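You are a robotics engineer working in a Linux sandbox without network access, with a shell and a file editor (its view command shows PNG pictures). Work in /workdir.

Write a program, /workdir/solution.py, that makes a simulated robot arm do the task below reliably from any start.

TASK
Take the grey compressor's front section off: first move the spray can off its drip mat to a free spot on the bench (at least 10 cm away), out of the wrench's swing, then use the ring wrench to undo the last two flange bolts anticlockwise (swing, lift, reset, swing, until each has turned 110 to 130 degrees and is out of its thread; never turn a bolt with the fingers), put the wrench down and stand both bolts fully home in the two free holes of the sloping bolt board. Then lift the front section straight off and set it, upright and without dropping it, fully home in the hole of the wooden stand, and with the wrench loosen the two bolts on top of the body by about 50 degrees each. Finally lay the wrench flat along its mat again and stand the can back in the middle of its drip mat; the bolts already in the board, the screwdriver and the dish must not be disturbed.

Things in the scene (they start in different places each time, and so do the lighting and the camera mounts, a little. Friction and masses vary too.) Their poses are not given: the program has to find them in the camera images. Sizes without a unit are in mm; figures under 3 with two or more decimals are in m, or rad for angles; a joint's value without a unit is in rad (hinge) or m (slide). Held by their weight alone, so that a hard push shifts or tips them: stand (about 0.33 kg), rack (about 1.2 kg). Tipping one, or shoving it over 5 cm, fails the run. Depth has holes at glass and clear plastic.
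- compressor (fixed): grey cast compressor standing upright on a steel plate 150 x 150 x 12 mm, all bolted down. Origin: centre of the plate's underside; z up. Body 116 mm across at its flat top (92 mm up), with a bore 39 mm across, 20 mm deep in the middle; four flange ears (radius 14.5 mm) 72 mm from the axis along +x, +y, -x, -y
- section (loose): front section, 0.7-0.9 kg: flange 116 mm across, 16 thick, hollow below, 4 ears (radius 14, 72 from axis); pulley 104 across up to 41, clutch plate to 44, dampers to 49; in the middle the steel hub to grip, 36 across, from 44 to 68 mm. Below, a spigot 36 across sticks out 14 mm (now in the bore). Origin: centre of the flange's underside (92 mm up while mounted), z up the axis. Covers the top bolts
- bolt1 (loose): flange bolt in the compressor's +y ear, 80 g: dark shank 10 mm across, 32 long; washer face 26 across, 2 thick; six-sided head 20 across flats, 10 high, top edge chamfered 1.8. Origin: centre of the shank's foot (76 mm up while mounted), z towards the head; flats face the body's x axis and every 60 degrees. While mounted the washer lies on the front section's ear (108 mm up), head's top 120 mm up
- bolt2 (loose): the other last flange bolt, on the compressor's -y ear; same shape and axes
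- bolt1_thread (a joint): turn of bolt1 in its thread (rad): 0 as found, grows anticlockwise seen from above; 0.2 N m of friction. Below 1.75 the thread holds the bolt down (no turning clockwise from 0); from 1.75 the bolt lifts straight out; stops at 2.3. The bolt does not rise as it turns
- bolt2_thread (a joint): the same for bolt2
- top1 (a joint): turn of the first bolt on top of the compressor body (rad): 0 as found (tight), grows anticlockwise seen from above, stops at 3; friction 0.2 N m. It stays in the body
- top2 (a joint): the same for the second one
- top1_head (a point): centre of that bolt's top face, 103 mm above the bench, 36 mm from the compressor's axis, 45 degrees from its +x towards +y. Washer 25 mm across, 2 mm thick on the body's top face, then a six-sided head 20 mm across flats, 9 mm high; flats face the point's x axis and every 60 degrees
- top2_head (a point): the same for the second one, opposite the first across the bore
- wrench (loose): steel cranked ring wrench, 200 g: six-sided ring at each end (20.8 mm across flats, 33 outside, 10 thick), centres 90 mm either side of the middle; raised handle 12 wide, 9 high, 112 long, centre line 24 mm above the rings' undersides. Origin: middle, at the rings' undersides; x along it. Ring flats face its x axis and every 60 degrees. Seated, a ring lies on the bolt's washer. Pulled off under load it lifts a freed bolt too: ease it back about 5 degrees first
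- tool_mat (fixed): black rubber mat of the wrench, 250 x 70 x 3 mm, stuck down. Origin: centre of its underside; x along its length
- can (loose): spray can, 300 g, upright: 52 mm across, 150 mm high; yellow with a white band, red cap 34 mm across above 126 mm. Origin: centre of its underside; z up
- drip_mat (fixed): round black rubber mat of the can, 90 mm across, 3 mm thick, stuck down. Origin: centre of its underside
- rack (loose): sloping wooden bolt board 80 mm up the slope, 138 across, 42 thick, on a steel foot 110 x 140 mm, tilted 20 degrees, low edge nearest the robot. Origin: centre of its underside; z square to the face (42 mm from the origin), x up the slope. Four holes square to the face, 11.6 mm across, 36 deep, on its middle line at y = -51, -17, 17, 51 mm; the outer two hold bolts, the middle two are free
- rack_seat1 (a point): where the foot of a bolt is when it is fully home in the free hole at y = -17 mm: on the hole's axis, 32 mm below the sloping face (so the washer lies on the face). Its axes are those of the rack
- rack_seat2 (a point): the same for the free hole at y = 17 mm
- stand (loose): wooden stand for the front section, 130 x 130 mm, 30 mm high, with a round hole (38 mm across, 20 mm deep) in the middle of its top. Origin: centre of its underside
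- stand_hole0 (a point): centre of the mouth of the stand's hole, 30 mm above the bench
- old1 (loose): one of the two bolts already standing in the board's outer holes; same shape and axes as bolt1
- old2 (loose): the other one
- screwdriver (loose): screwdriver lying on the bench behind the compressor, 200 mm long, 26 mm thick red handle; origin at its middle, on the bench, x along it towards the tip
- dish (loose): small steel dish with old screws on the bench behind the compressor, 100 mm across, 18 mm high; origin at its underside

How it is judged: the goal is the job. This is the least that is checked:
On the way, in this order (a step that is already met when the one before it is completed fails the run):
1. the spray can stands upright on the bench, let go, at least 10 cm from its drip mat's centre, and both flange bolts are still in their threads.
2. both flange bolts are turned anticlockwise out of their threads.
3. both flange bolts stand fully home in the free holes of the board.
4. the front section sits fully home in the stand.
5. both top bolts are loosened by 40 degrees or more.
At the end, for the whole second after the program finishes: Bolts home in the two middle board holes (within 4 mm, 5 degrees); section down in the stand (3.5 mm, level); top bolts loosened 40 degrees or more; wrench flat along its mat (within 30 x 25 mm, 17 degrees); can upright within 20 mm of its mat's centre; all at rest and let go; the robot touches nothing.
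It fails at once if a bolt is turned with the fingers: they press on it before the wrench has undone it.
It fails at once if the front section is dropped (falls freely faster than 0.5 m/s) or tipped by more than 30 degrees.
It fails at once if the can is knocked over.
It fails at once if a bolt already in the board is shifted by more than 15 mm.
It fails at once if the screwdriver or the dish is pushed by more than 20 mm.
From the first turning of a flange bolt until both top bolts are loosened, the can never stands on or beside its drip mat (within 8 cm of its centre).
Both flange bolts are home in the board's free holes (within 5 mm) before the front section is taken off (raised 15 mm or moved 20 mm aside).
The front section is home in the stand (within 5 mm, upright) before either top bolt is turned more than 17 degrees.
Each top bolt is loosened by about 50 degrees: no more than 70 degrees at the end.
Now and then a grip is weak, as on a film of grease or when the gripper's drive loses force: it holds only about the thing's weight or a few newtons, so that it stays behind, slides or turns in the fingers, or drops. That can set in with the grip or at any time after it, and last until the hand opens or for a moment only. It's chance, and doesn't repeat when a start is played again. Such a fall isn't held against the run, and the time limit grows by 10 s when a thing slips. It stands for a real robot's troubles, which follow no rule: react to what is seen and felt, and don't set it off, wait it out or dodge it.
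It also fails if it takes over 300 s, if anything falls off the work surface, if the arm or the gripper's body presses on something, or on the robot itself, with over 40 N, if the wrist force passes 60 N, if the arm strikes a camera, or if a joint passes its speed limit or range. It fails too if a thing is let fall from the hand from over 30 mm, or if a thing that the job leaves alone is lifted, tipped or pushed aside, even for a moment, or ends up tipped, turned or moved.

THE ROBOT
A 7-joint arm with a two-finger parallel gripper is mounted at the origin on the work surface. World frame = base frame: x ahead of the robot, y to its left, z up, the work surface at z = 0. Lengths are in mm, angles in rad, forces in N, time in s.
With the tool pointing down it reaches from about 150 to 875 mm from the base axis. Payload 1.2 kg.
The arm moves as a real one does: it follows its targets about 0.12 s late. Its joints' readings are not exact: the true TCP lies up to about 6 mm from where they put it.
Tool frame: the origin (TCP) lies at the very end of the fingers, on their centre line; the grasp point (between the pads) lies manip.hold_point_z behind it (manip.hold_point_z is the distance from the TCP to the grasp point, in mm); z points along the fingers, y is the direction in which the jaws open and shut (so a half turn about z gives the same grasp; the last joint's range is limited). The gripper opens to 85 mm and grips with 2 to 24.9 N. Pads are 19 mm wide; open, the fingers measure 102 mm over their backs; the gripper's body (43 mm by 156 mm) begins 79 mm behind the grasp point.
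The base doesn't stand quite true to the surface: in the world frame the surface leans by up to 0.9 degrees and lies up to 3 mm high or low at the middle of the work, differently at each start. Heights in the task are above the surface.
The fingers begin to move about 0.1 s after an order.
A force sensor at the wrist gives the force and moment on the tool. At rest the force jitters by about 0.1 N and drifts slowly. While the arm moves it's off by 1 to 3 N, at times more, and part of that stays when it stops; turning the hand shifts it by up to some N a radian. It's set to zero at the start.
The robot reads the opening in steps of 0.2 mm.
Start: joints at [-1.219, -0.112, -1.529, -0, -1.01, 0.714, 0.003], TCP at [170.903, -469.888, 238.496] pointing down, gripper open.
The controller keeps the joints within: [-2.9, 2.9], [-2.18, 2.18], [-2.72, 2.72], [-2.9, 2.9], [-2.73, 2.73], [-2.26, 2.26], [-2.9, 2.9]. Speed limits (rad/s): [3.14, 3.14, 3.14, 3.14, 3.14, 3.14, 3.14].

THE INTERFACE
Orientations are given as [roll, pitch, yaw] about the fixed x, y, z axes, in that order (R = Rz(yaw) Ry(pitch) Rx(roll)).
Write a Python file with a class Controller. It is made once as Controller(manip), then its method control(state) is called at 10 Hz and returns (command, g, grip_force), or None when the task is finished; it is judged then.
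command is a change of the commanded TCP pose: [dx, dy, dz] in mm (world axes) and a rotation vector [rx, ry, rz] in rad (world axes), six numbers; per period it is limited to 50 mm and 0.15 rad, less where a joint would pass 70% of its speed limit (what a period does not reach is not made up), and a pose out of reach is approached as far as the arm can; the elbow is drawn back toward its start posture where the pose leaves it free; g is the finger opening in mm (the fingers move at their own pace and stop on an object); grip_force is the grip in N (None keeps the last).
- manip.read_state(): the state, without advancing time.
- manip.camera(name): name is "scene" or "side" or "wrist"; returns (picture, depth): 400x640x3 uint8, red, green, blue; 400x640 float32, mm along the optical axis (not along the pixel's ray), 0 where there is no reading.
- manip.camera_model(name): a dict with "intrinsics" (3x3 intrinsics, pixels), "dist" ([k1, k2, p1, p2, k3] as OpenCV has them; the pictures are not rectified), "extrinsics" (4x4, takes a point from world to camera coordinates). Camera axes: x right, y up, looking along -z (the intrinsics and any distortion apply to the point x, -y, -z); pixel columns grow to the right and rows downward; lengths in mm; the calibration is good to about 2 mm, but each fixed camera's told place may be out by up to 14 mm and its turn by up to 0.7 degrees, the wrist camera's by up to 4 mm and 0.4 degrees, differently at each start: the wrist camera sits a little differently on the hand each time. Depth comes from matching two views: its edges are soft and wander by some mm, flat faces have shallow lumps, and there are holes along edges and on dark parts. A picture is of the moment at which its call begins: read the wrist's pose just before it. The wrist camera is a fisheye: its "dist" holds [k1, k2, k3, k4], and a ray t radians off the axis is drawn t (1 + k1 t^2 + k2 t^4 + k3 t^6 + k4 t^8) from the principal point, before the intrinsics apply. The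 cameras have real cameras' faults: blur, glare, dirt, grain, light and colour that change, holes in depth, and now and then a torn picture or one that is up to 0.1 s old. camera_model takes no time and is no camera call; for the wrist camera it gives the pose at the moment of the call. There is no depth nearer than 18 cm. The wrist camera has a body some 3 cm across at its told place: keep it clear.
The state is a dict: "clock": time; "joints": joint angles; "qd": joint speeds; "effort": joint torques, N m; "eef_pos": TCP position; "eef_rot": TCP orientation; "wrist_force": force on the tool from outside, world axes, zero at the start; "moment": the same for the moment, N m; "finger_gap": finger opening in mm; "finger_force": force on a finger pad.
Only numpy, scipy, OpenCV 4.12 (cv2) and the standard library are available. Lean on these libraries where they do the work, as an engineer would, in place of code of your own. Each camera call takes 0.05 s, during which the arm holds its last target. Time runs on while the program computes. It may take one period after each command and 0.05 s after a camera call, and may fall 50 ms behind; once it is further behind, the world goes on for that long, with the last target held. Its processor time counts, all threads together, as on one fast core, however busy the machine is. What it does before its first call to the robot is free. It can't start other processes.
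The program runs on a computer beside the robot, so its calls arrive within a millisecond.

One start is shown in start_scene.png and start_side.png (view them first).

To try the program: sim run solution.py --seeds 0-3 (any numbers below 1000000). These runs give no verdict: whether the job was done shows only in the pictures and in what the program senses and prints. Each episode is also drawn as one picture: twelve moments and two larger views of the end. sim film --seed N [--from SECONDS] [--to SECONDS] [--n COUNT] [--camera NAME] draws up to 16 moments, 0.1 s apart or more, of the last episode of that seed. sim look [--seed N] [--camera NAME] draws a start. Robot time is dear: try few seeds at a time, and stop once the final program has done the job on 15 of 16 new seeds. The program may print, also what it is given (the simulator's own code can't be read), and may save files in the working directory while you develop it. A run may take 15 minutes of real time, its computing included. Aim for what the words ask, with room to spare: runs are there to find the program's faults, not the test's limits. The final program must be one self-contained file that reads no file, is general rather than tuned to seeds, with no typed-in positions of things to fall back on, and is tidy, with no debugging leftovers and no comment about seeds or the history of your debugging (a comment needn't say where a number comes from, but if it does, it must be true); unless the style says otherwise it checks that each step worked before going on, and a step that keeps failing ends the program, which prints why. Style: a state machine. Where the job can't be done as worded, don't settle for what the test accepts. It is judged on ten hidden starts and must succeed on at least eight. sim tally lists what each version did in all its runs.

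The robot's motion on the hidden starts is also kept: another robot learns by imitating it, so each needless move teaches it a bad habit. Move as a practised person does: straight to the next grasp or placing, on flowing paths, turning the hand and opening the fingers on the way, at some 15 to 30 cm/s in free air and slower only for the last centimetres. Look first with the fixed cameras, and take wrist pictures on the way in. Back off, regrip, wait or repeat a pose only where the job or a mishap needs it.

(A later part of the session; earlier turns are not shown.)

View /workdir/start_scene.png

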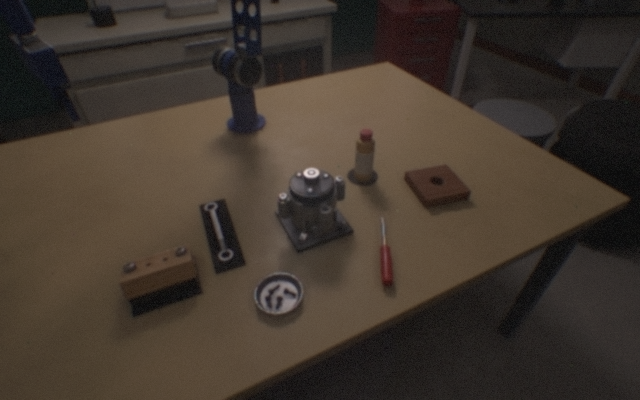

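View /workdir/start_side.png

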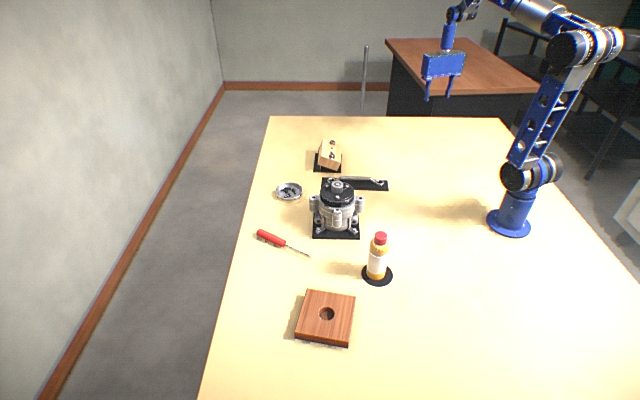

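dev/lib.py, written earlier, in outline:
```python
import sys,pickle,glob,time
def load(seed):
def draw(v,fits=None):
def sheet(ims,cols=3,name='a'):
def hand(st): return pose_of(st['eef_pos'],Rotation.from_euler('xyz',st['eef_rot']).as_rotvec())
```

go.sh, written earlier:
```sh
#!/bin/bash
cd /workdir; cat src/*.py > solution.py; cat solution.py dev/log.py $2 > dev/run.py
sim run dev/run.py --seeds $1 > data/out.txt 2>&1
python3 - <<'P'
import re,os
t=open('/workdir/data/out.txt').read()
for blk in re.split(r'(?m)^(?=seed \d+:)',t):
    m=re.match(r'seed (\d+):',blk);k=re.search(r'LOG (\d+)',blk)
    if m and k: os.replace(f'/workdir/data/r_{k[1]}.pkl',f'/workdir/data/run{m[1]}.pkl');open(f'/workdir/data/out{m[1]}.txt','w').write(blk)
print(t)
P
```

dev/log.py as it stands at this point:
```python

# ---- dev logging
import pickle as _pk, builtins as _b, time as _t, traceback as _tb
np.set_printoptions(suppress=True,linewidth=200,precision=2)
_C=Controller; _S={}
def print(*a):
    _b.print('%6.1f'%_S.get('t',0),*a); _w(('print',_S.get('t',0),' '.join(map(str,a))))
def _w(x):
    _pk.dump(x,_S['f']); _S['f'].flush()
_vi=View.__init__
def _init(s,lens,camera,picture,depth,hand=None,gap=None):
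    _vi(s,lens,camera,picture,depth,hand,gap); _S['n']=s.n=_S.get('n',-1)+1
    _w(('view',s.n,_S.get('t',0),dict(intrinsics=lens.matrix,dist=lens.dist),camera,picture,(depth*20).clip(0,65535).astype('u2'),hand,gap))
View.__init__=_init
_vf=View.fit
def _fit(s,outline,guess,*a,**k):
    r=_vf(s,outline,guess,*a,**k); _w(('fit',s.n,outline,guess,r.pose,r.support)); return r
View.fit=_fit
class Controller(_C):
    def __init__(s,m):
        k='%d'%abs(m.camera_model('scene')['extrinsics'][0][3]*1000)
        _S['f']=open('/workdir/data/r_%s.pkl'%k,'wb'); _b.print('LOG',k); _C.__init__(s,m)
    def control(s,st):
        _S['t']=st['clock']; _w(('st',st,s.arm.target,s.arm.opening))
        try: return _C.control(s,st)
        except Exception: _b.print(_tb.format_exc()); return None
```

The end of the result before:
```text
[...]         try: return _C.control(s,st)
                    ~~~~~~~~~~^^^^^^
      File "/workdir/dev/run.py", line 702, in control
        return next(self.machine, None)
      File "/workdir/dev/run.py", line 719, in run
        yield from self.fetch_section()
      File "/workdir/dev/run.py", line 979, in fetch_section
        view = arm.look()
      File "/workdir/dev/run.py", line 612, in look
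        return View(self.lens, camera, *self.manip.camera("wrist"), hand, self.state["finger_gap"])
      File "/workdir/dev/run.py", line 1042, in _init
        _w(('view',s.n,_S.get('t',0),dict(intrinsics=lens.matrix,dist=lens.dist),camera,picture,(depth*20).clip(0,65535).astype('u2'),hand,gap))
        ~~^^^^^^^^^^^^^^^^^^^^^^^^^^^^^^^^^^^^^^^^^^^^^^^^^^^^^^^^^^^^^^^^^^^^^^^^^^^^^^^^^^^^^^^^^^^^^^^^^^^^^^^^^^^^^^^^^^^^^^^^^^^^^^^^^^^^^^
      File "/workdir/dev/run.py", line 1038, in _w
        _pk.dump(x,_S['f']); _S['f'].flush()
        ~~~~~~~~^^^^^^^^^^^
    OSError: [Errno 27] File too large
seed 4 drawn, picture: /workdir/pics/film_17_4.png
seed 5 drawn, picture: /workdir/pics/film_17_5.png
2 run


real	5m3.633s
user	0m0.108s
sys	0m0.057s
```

```bash
cd /workdir; cat > dev/t5.py <<'E'
from lib import *
V,S,P=load(4);W,S2,P=load(5)
pick=lambda V,ts:[draw([v for v in V if v.t<=t+.06][-1]) for t in ts]
sheet(pick(V,(52.1,53,54.2,68.1,72.1,73.8,83.4,86.2,87.9))+pick(W,(54.9,55.8,57.7)))
def crops(V): return [cv2.resize(draw(v)[:110,290:400],(240,240),interpolation=2) for v in V if 17<v.t<45]
sheet(crops(V)+crops(W),8,'b')
trace(S,69.2,71);trace(S,73.5,77);print();trace(S2,55.7,58.2)
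E
python3 dev/t5.py
```

View /workdir/pics/a.png

View /workdir/pics/b.png

```text
69.26 594.6   4.7 146.7 h0.0 |e   0.3  -0.2   0.2 |r  -0.0  -0.0   0.0 |F   0.5  -1.7  -0.1 |M   0.71  -0.01  -0.02 |35.6 10.2
69.36 594.6   4.7 146.7 h0.0 |e   0.3  -0.2   0.2 |r  -0.0  -0.0   0.0 |F   0.6   0.0   0.5 |M   0.02  -0.01   0.01 |35.6 24.9
69.51 594.5   4.7 146.7 h0.0 |e   0.3  -0.2  -0.5 |r  -0.0  -0.0   0.0 |F   0.4  -0.2   0.6 |M  -0.02  -0.01   0.01 |35.6 24.9
69.61 594.5   4.8 146.7 h0.0 |e   0.3  -0.2  -1.7 |r  -0.0  -0.0   0.0 |F   0.7  -0.2   0.4 |M  -0.01  -0.03   0.00 |35.6 24.9
69.71 594.5   4.8 146.7 h0.0 |e   0.3  -0.2  -3.7 |r  -0.0  -0.0   0.0 |F   1.5  -0.1  -0.5 |M  -0.02  -0.20  -0.02 |35.6 24.9
69.81 593.9   4.8 146.7 h0.0 |e  -0.4  -0.1  -5.6 |r  -0.0   0.1   0.0 |F   1.8   0.0  -1.7 |M   0.01  -0.28   0.00 |35.6 24.9
69.91 593.2   4.8 147.0 h-0.0 |e  -1.0  -0.1  -7.2 |r  -0.0   0.2  -0.0 |F   2.8   0.1  -6.4 |M  -0.03  -0.54  -0.00 |35.6 24.9
70.01 592.5   4.6 148.1 h-0.0 |e  -1.7  -0.3  -8.1 |r  -0.0   0.4  -0.0 |F   2.9  -0.7  -8.3 |M  -0.09  -0.65  -0.00 |35.6 24.9
70.11 592.6   4.7 150.7 h-0.0 |e  -1.6  -0.3  -7.4 |r  -0.0   0.4  -0.0 |F   2.7  -0.4  -8.4 |M  -0.08  -0.60  -0.00 |35.6 24.9
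70.21 592.8   4.7 154.2 h-0.0 |e  -1.5  -0.2  -5.9 |r  -0.0   0.4  -0.0 |F   2.0  -0.5  -8.1 |M  -0.05  -0.49   0.01 |35.6 24.9
70.31 592.9   4.7 157.6 h-0.0 |e  -1.4  -0.2  -4.4 |r  -0.0   0.3  -0.0 |F   1.9  -0.3  -7.9 |M  -0.04  -0.39   0.00 |35.6 24.9
70.41 592.3   4.8 160.5 h-0.0 |e  -2.0  -0.1  -3.7 |r  -0.0   0.4  -0.0 |F   1.1  -0.1  -7.0 |M   0.04  -0.13  -0.00 |35.6 24.9
70.51 589.6   4.8 162.9 h-0.0 |e  -4.6  -0.2  -5.5 |r  -0.0   0.8  -0.0 |F  -0.4   0.3  -7.9 |M   0.04   0.10  -0.01 |35.6 24.9
70.61 591.4   4.8 167.0 h-0.0 |e  -2.8   0.0  -7.8 |r  -0.0   0.5  -0.0 |F   0.3   0.1  -8.3 |M   0.03  -0.00  -0.01 |35.6 24.9
70.71 594.8   4.8 174.0 h0.0 |e   0.6   1.7  -8.6 |r   0.0  -0.1   0.0 |F   1.1   0.2  -7.9 |M   0.04  -0.16  -0.00 |35.6 24.9
70.81 593.9   4.5 181.8 h0.2 |e   0.0   6.7  -6.5 |r   0.0   0.0   0.2 |F  -0.2   0.1  -7.2 |M   0.04   0.01  -0.01 |35.6 24.9
70.91 592.3   2.9 187.7 h0.6 |e  -0.9  16.1  -3.4 |r   0.2   0.2   0.6 |F  -0.3   3.3  -7.3 |M   0.56   0.09  -0.01 |35.6 24.9
73.51 593.1 -346.6 126.7 h-0.1 |e   1.7   0.6  11.8 |r   0.1  -0.2  -0.1 |F   0.2  -0.1  -7.7 |M   0.02  -0.00   0.00 |35.6 24.9
73.61 595.3 -347.8 119.0 h-0.0 |e   3.9  -0.7   8.3 |r  -0.1  -0.5  -0.0 |F   1.6  -0.2  -8.0 |M  -0.04  -0.20  -0.00 |35.6 24.9
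73.71 591.9 -346.5 113.1 h0.0 |e   0.5   0.7   3.8 |r   0.1   0.0   0.0 |F  -0.1   0.3  -8.2 |M   0.00   0.01  -0.01 |35.6 24.9
73.81 590.5 -345.8 110.1 h0.0 |e  -1.0   1.4   0.8 |r   0.2   0.2   0.0 |F  -0.2   0.4  -7.7 |M   0.09   0.10   0.00 |35.6 24.9
73.96 593.7 -348.0 110.0 h0.0 |e   2.0  -0.6   1.8 |r  -0.2  -0.3   0.0 |F   0.5  -0.2  -7.4 |M  -0.04  -0.09   0.00 |35.6 24.9
74.06 592.8 -347.5 109.1 h0.0 |e   0.5   0.1   3.2 |r  -0.1  -0.1   0.0 |F   0.2   0.1  -7.2 |M   0.03   0.01  -0.00 |35.6 24.9
74.16 591.4 -346.7 106.4 h0.0 |e  -1.5   1.2   2.9 |r   0.1   0.2   0.0 |F  -0.7   0.2  -7.0 |M   0.07   0.08   0.00 |35.6 24.9
74.26 592.4 -347.3 103.7 h0.0 |e  -0.8   0.7   1.4 |r   0.1   0.1   0.0 |F   0.4   0.4  -7.2 |M   0.03  -0.02   0.00 |35.6 24.9
74.36 594.1 -348.3 102.5 h0.0 |e   0.9  -0.3   0.2 |r  -0.1  -0.2   0.0 |F   0.2  -0.2  -7.8 |M  -0.02  -0.04   0.00 |35.6 24.9
74.46 594.0 -348.3 102.3 h0.0 |e   0.8  -0.3   0.0 |r  -0.1  -0.1   0.0 |F   0.2  -0.2  -7.5 |M   0.01   0.01  -0.01 |35.6 24.9
74.56 593.0 -347.7 102.4 h0.0 |e  -0.2   0.3   0.0 |r   0.0   0.1   0.0 |F   0.5   0.1  -7.5 |M   0.03  -0.00  -0.01 |35.6 24.9
74.66 592.6 -347.5 102.3 h0.0 |e  -0.6   0.5  -0.0 |r   0.1   0.1   0.0 |F   0.2   0.3  -7.6 |M   0.04   0.01   0.00 |35.6 24.9
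74.76 593.3 -347.9 102.3 h0.0 |e   0.1   0.1   0.0 |r   0.0   0.0   0.0 |F   0.3   0.2  -7.6 |M   0.04  -0.02  -0.00 |35.6 24.9
74.86 593.7 -348.1 102.4 h0.0 |e   0.5  -0.1   0.0 |r  -0.0  -0.1   0.0 |F   0.4  -0.1  -7.4 |M   0.01  -0.01  -0.01 |35.6 24.9
74.96 593.7 -348.2 102.3 h0.0 |e   0.5  -0.2  -0.0 |r  -0.1  -0.1   0.0 |F   0.3   0.2  -7.5 |M   0.03  -0.00  -0.01 |35.6 24.9
75.06 593.5 -348.0 102.2 h0.0 |e   0.3   0.0  -0.2 |r  -0.0  -0.0   0.0 |F   0.3   0.2  -7.5 |M   0.02  -0.01  -0.00 |35.6 24.9
75.16 593.2 -347.9 102.1 h0.0 |e   0.0   0.1   0.4 |r   0.0   0.0   0.0 |F   0.3  -0.0  -7.7 |M   0.03  -0.01  -0.00 |35.6 24.9
75.26 593.1 -347.8 101.9 h0.0 |e  -0.1   0.2   1.5 |r   0.0   0.0   0.0 |F   0.2   0.2  -7.4 |M   0.02  -0.01  -0.00 |35.6 24.9
75.36 593.1 -347.8 100.8 h0.0 |e  -0.1   0.2   2.3 |r   0.0   0.0   0.0 |F   0.2  -0.0  -7.5 |M   0.03  -0.01   0.00 |35.6 24.9
75.46 593.0 -347.9  98.8 h0.0 |e  -0.2   0.1   2.2 |r   0.0   0.0   0.0 |F   0.1   0.0  -7.6 |M   0.02  -0.01   0.01 |35.6 24.9
75.56 592.9 -347.8  96.7 h-0.0 |e  -0.3   0.2   2.0 |r   0.0   0.1  -0.0 |F   0.3   0.2  -7.1 |M   0.02  -0.01   0.00 |35.6 24.9
75.66 592.9 -347.9  94.8 h-0.0 |e  -0.3   0.1   2.0 |r   0.0   0.0  -0.0 |F   0.3  -0.4  -7.4 |M   0.02   0.00  -0.01 |35.6 24.9
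75.76 593.1 -348.0  92.9 h-0.0 |e  -0.1   0.0   2.1 |r   0.0   0.0  -0.0 |F   0.3  -0.0  -7.6 |M   0.02  -0.01   0.00 |35.6 24.9
75.86 593.1 -348.0  91.0 h-0.0 |e  -0.1   0.0   2.1 |r   0.0   0.0  -0.0 |F   0.3   0.3  -7.4 |M   0.04  -0.00  -0.01 |35.6 24.9
75.96 593.1 -348.0  89.1 h-0.0 |e  -0.1  -0.0   2.1 |r   0.0   0.0  -0.0 |F   0.3  -0.0  -7.2 |M   0.03  -0.01   0.01 |35.6 24.9
76.06 593.2 -348.0  87.2 h-0.0 |e  -0.0  -0.0   2.1 |r   0.0   0.0  -0.0 |F   0.2  -0.2  -7.2 |M   0.02  -0.01  -0.00 |35.6 24.9
76.16 593.2 -348.0  86.3 h-0.1 |e  -0.0  -0.0   3.2 |r   0.0   0.0  -0.1 |F  -0.0   0.6  -4.9 |M   0.00   0.04   0.00 |35.6 24.9
76.26 594.0 -348.5  86.1 h-0.3 |e   0.8  -0.5   4.9 |r  -0.1  -0.1  -0.3 |F  -0.5   0.9  -0.9 |M   0.03   0.18  -0.02 |35.6 24.9
76.36 594.0 -348.6  86.1 h-0.2 |e   0.8  -0.6  -0.0 |r  -0.1  -0.1  -0.2 |F  -1.1   1.4   1.3 |M   0.11   0.27  -0.07 |35.6 24.9
76.46 594.2 -348.7  86.1 h-0.1 |e   1.0  -0.7  -0.0 |r  -0.1  -0.2  -0.1 |F  -0.8   1.1   0.7 |M   0.07   0.17  -0.05 |35.6 24.9
76.56 595.9 -349.7  86.3 h0.3 |e   2.7  -1.7   0.1 |r  -0.3  -0.5   0.3 |F   0.3   0.1   0.7 |M   0.02   0.00   0.01 |43.4 0.0
76.66 593.6 -348.4  86.0 h0.3 |e   0.4  -0.4  -0.1 |r  -0.1  -0.1   0.3 |F   0.5   0.0  -0.0 |M   0.03  -0.00  -0.01 |53.8 0.0
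76.76 593.4 -348.2  86.0 h0.2 |e   0.2  -0.2  -1.6 |r  -0.0  -0.0   0.2 |F   0.2   0.1  -0.0 |M   0.02  -0.01  -0.01 |55.7 0.0
76.86 593.1 -348.1  86.1 h0.1 |e  -0.1  -0.1  -6.8 |r  -0.0  -0.0   0.1 |F   0.3   0.3  -0.4 |M   0.02  -0.02  -0.00 |55.9 0.0
76.96 591.0 -346.8  89.5 h0.1 |e  -2.1   1.1 -15.2 |r   0.3   0.5   0.1 |F   0.3   0.5  -1.0 |M   0.03   0.01  -0.01 |55.9 0.0

55.73 554.7 -332.1 116.8 h-98.0 |e   0.8  -0.8   1.7 |r  -0.1  -0.0  -0.1 |F   0.2  -0.4  -1.1 |M  -0.22  -0.00  -0.00 |19.4 24.9
55.83 554.8 -333.2 115.5 h-98.0 |e   2.0  -1.0   0.5 |r  -0.0  -0.1  -0.2 |F   0.2  -0.2  -0.7 |M  -0.22  -0.00   0.01 |19.4 24.9
56.02 556.3 -331.7 115.5 h-97.8 |e  -0.3   0.2   1.2 |r   0.0  -0.0   0.0 |F   0.2  -0.3  -0.8 |M  -0.22   0.01   0.01 |19.4 24.9
56.12 558.1 -329.8 114.3 h-97.7 |e  -3.8   1.2   3.2 |r   0.1   0.2   0.1 |F  -0.3  -0.2  -0.5 |M  -0.21   0.05   0.00 |19.4 24.9
56.23 558.5 -332.2 110.7 h-97.7 |e  -3.8   0.6   5.7 |r   0.0   0.0   0.1 |F  -0.1  -0.4  -0.1 |M  -0.21   0.02   0.00 |19.4 24.9
56.33 559.8 -334.1 104.9 h-97.7 |e  -4.5   0.0   6.0 |r  -0.1   0.1   0.2 |F   0.0  -0.2  -0.6 |M  -0.23   0.02  -0.01 |19.4 24.9
56.42 560.8 -336.8  98.9 h-97.8 |e  -3.4  -0.8   3.5 |r  -0.1   0.1   0.1 |F   0.2  -0.4  -0.8 |M  -0.23  -0.00   0.01 |19.4 24.9
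56.52 561.3 -338.7  94.8 h-97.9 |e  -2.1  -1.6   0.6 |r  -0.2   0.1   0.1 |F   0.4  -0.4  -0.9 |M  -0.23  -0.02   0.01 |19.4 24.9
56.62 561.5 -339.7  93.1 h-97.9 |e  -1.1  -1.8  -1.1 |r  -0.2   0.1   0.0 |F   0.2  -0.4  -0.7 |M  -0.22  -0.02   0.01 |19.4 24.9
56.73 561.5 -340.0  92.9 h-97.9 |e  -0.8  -1.8  -1.3 |r  -0.2   0.1  -0.0 |F   0.1  -0.2  -0.6 |M  -0.21   0.00   0.00 |19.4 24.9
56.83 561.6 -340.3  93.2 h-97.9 |e  -0.6  -1.6  -1.1 |r  -0.1   0.1  -0.0 |F   0.2  -0.1  -0.7 |M  -0.21   0.00   0.01 |19.4 24.9
56.92 562.1 -340.7  93.9 h-98.0 |e  -0.2  -0.8  -0.6 |r  -0.1   0.0  -0.0 |F   0.1  -0.2  -0.6 |M  -0.23   0.01   0.01 |19.4 24.9
57.02 562.4 -340.9  94.3 h-98.0 |e  -0.0  -0.4  -0.3 |r  -0.0   0.0  -0.0 |F  -0.1  -0.4  -0.9 |M  -0.22   0.01   0.00 |19.4 24.9
57.12 562.6 -341.0  94.6 h-98.0 |e   0.1  -0.1  -0.1 |r   0.0  -0.0  -0.0 |F   0.0  -0.1  -0.8 |M  -0.22   0.01   0.00 |19.4 24.9
57.27 562.7 -341.2  94.7 h-98.0 |e   0.2   0.1   0.6 |r   0.0  -0.0  -0.0 |F  -0.1  -0.3  -0.8 |M  -0.22   0.03  -0.02 |19.4 24.9
57.38 562.8 -341.2  94.1 h-98.0 |e   0.2  -0.1   1.4 |r   0.0  -0.0  -0.0 |F   0.0  -0.4  -0.8 |M  -0.22   0.01  -0.01 |19.4 24.9
57.48 563.1 -341.5  93.0 h-98.0 |e   0.4  -0.1   2.2 |r   0.0  -0.0  -0.0 |F   0.1  -0.2  -0.7 |M  -0.23  -0.00   0.00 |19.4 24.9
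57.58 563.5 -342.3  92.3 h-98.0 |e   1.2   0.2   3.3 |r   0.0  -0.0  -0.1 |F  -0.3  -1.0   3.8 |M  -0.34   0.09  -0.01 |19.4 24.9
57.67 564.0 -343.1  91.0 h-98.1 |e   1.9   0.2  -1.4 |r   0.1  -0.1  -0.1 |F  -0.1  -0.6  -0.8 |M  -0.25  -0.01   0.01 |19.4 24.9
57.83 564.2 -342.0  90.9 h-98.0 |e   0.8  -0.1  -2.4 |r   0.0  -0.0  -0.0 |F   0.7  -0.2  -1.0 |M  -0.19  -0.13   0.01 |19.4 24.9
57.92 563.3 -342.0  90.7 h-98.0 |e   0.9  -1.5  -3.1 |r  -0.1   0.0  -0.1 |F   0.6  -0.3  -1.2 |M  -0.15  -0.10   0.00 |19.4 24.9
58.02 563.1 -341.8  91.6 h-98.0 |e   0.7  -1.9  -3.1 |r  -0.1   0.0  -0.1 |F   0.5   0.0  -1.0 |M  -0.17  -0.12  -0.00 |19.4 24.9
58.12 562.7 -341.6  93.0 h-98.0 |e   0.6  -1.8  -1.7 |r  -0.1   0.1  -0.1 |F   0.3  -0.3  -0.7 |M  -0.20   0.01   0.01 |19.4 24.9
```

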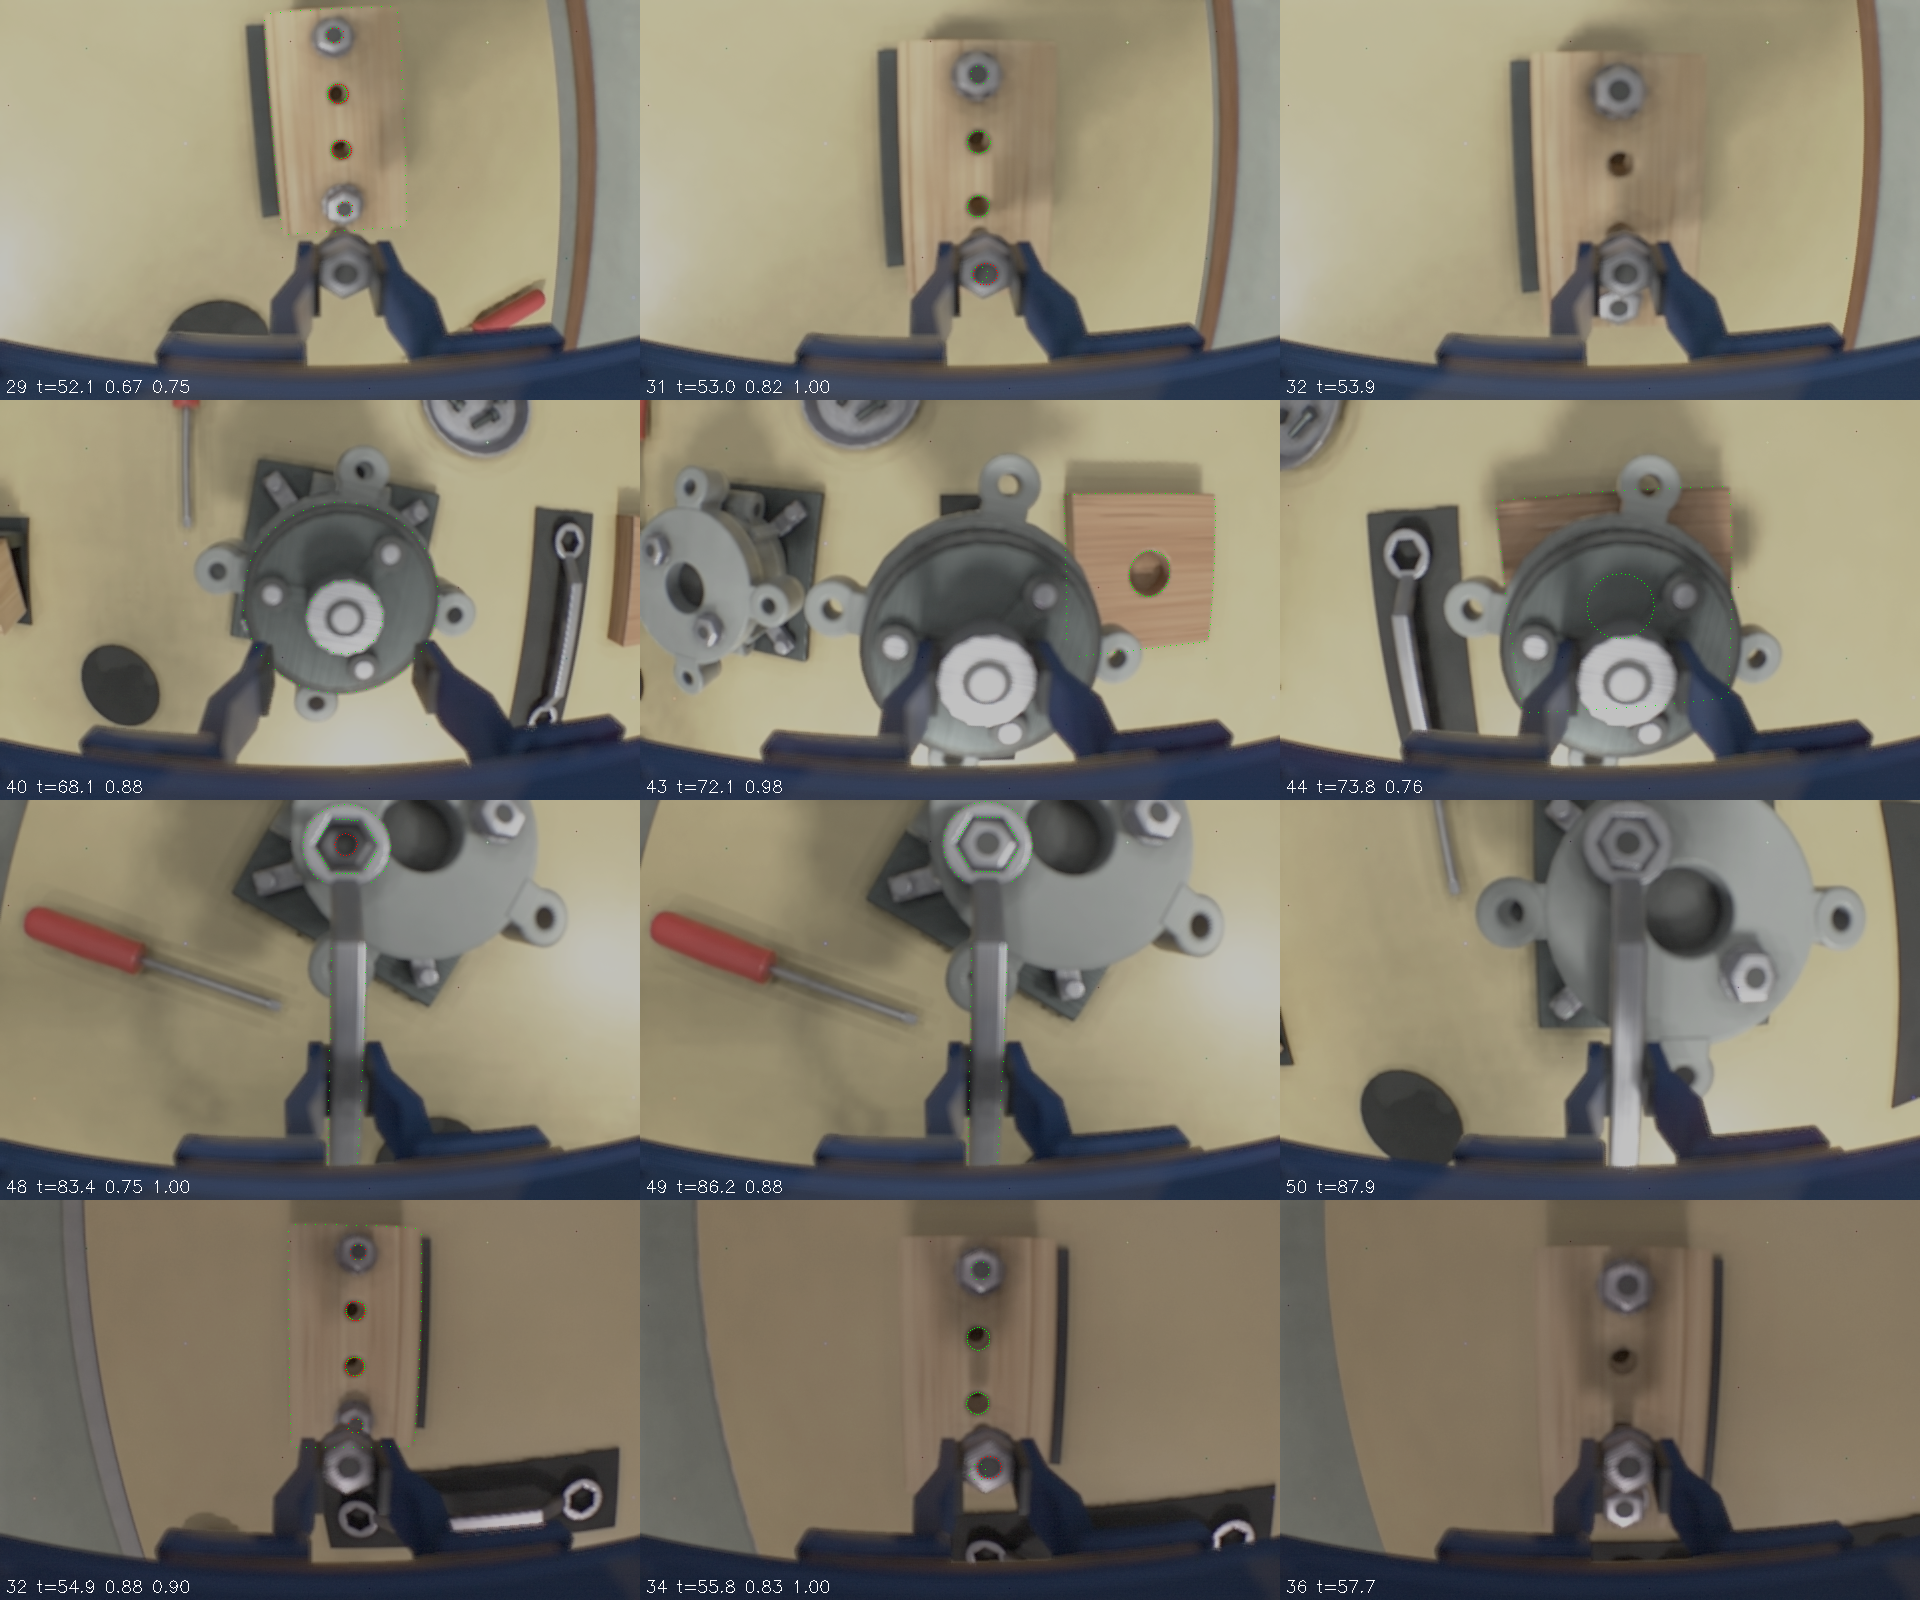

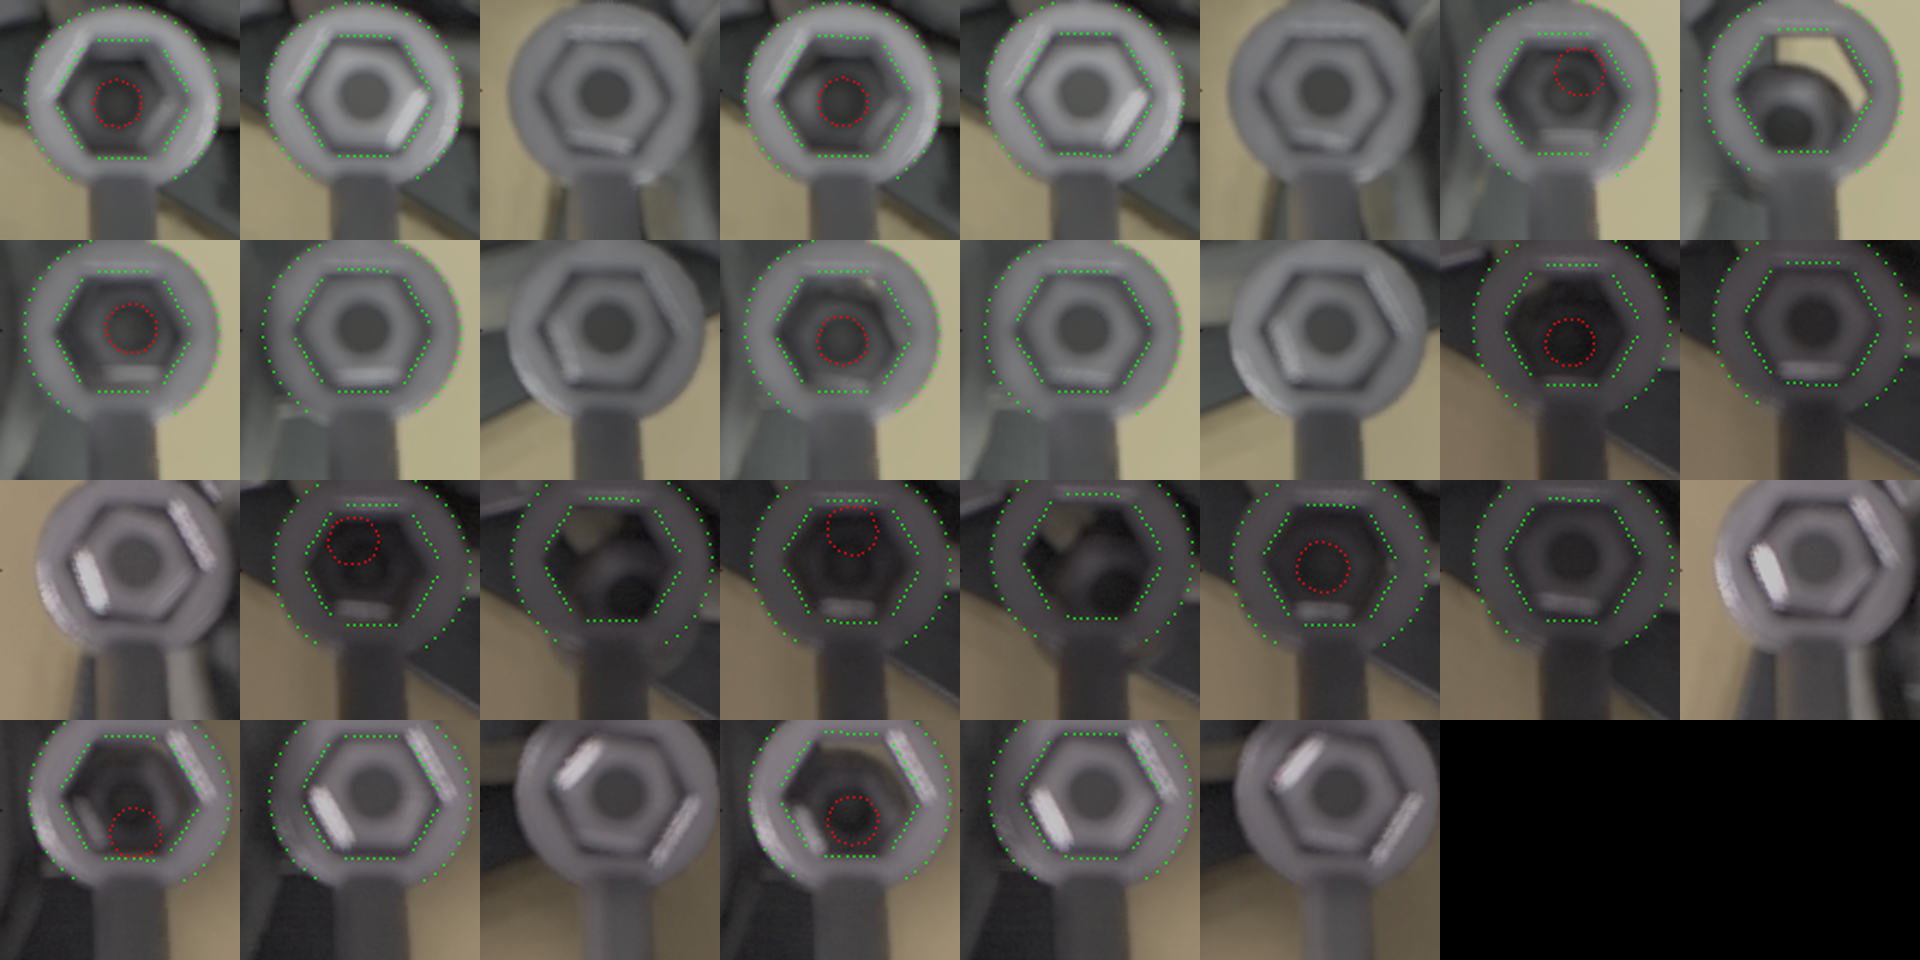

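```bash
cd /workdir; cat > dev/t6.py <<'E'
from lib import *
for sd in (4,5):
    V,S,P=load(sd)
    for v in V:
        for o,g,p,s in v.fits:
            if len(o)==len(wrench_outline(1)):
                j=polyline([(56,-4,28.5),(56,4,28.5)],0,1,.5);F=v.fit(j,p,(5,0,0,0,0,0),(8,3,2));print(v.t,(inv(p)@F.pose)[0,3].round(2),F.support)
    for v in V[1:3]:
        t=time.time();survey(v);print(time.time()-t)
E
python3 dev/t6.py
PYTHONPATH=dev python3 - <<'E'
s=open('dev/log.py').read()
s=s.replace("    _w(('view',s.n,_S.get('t',0),dict(intrinsics=lens.matrix,dist=lens.dist),camera,picture,(depth*20).clip(0,65535).astype('u2'),hand,gap))",
"    fn='/workdir/data/v/%s_%d.pkl'%(_S['k'],s.n)\n    with open(fn,'wb') as f: _pk.dump((picture,(depth*20).clip(0,65535).astype('u2')),f)\n    _w(('view',s.n,_S.get('t',0),dict(intrinsics=lens.matrix,dist=lens.dist),camera,fn,None,hand,gap))")
s=s.replace("        _S['f']=open","        _S['k']=k; _S['f']=open")
s+="\ndbg=print\n"
open('dev/log.py','w').write(s)
s=open('dev/lib.py').read()
s=s.replace("            v=View(","            if r[6] is None: r=r[:5]+pickle.load(open(r[5],'rb'))+r[7:]\n            v=View(")
s=s.replace("_L={}","_L={};dbg=print")
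open('dev/lib.py','w').write(s)
s=open('dev/go.sh').read()
s=s.replace("cat src/*.py > solution.py; cat solution.py dev/log.py","cat src/*.py | grep -v '^ *dbg(' > solution.py; cat src/*.py dev/log.py")
open('dev/go.sh','w').write(s)
E
mkdir -p data/v
```

```text
12.4583 -1.04 1.0
12.4583 -1.14 1.0
14.0583 -0.76 1.0
78.4583 -0.79 1.0
78.4583 -0.81 1.0
80.0583 -0.73 1.0
3.7545688152313232
0.9497945308685303
12.075 -1.05 1.0
12.075 -1.16 1.0
13.675 -0.58 0.875
0.5986185073852539
0.5321967601776123
```

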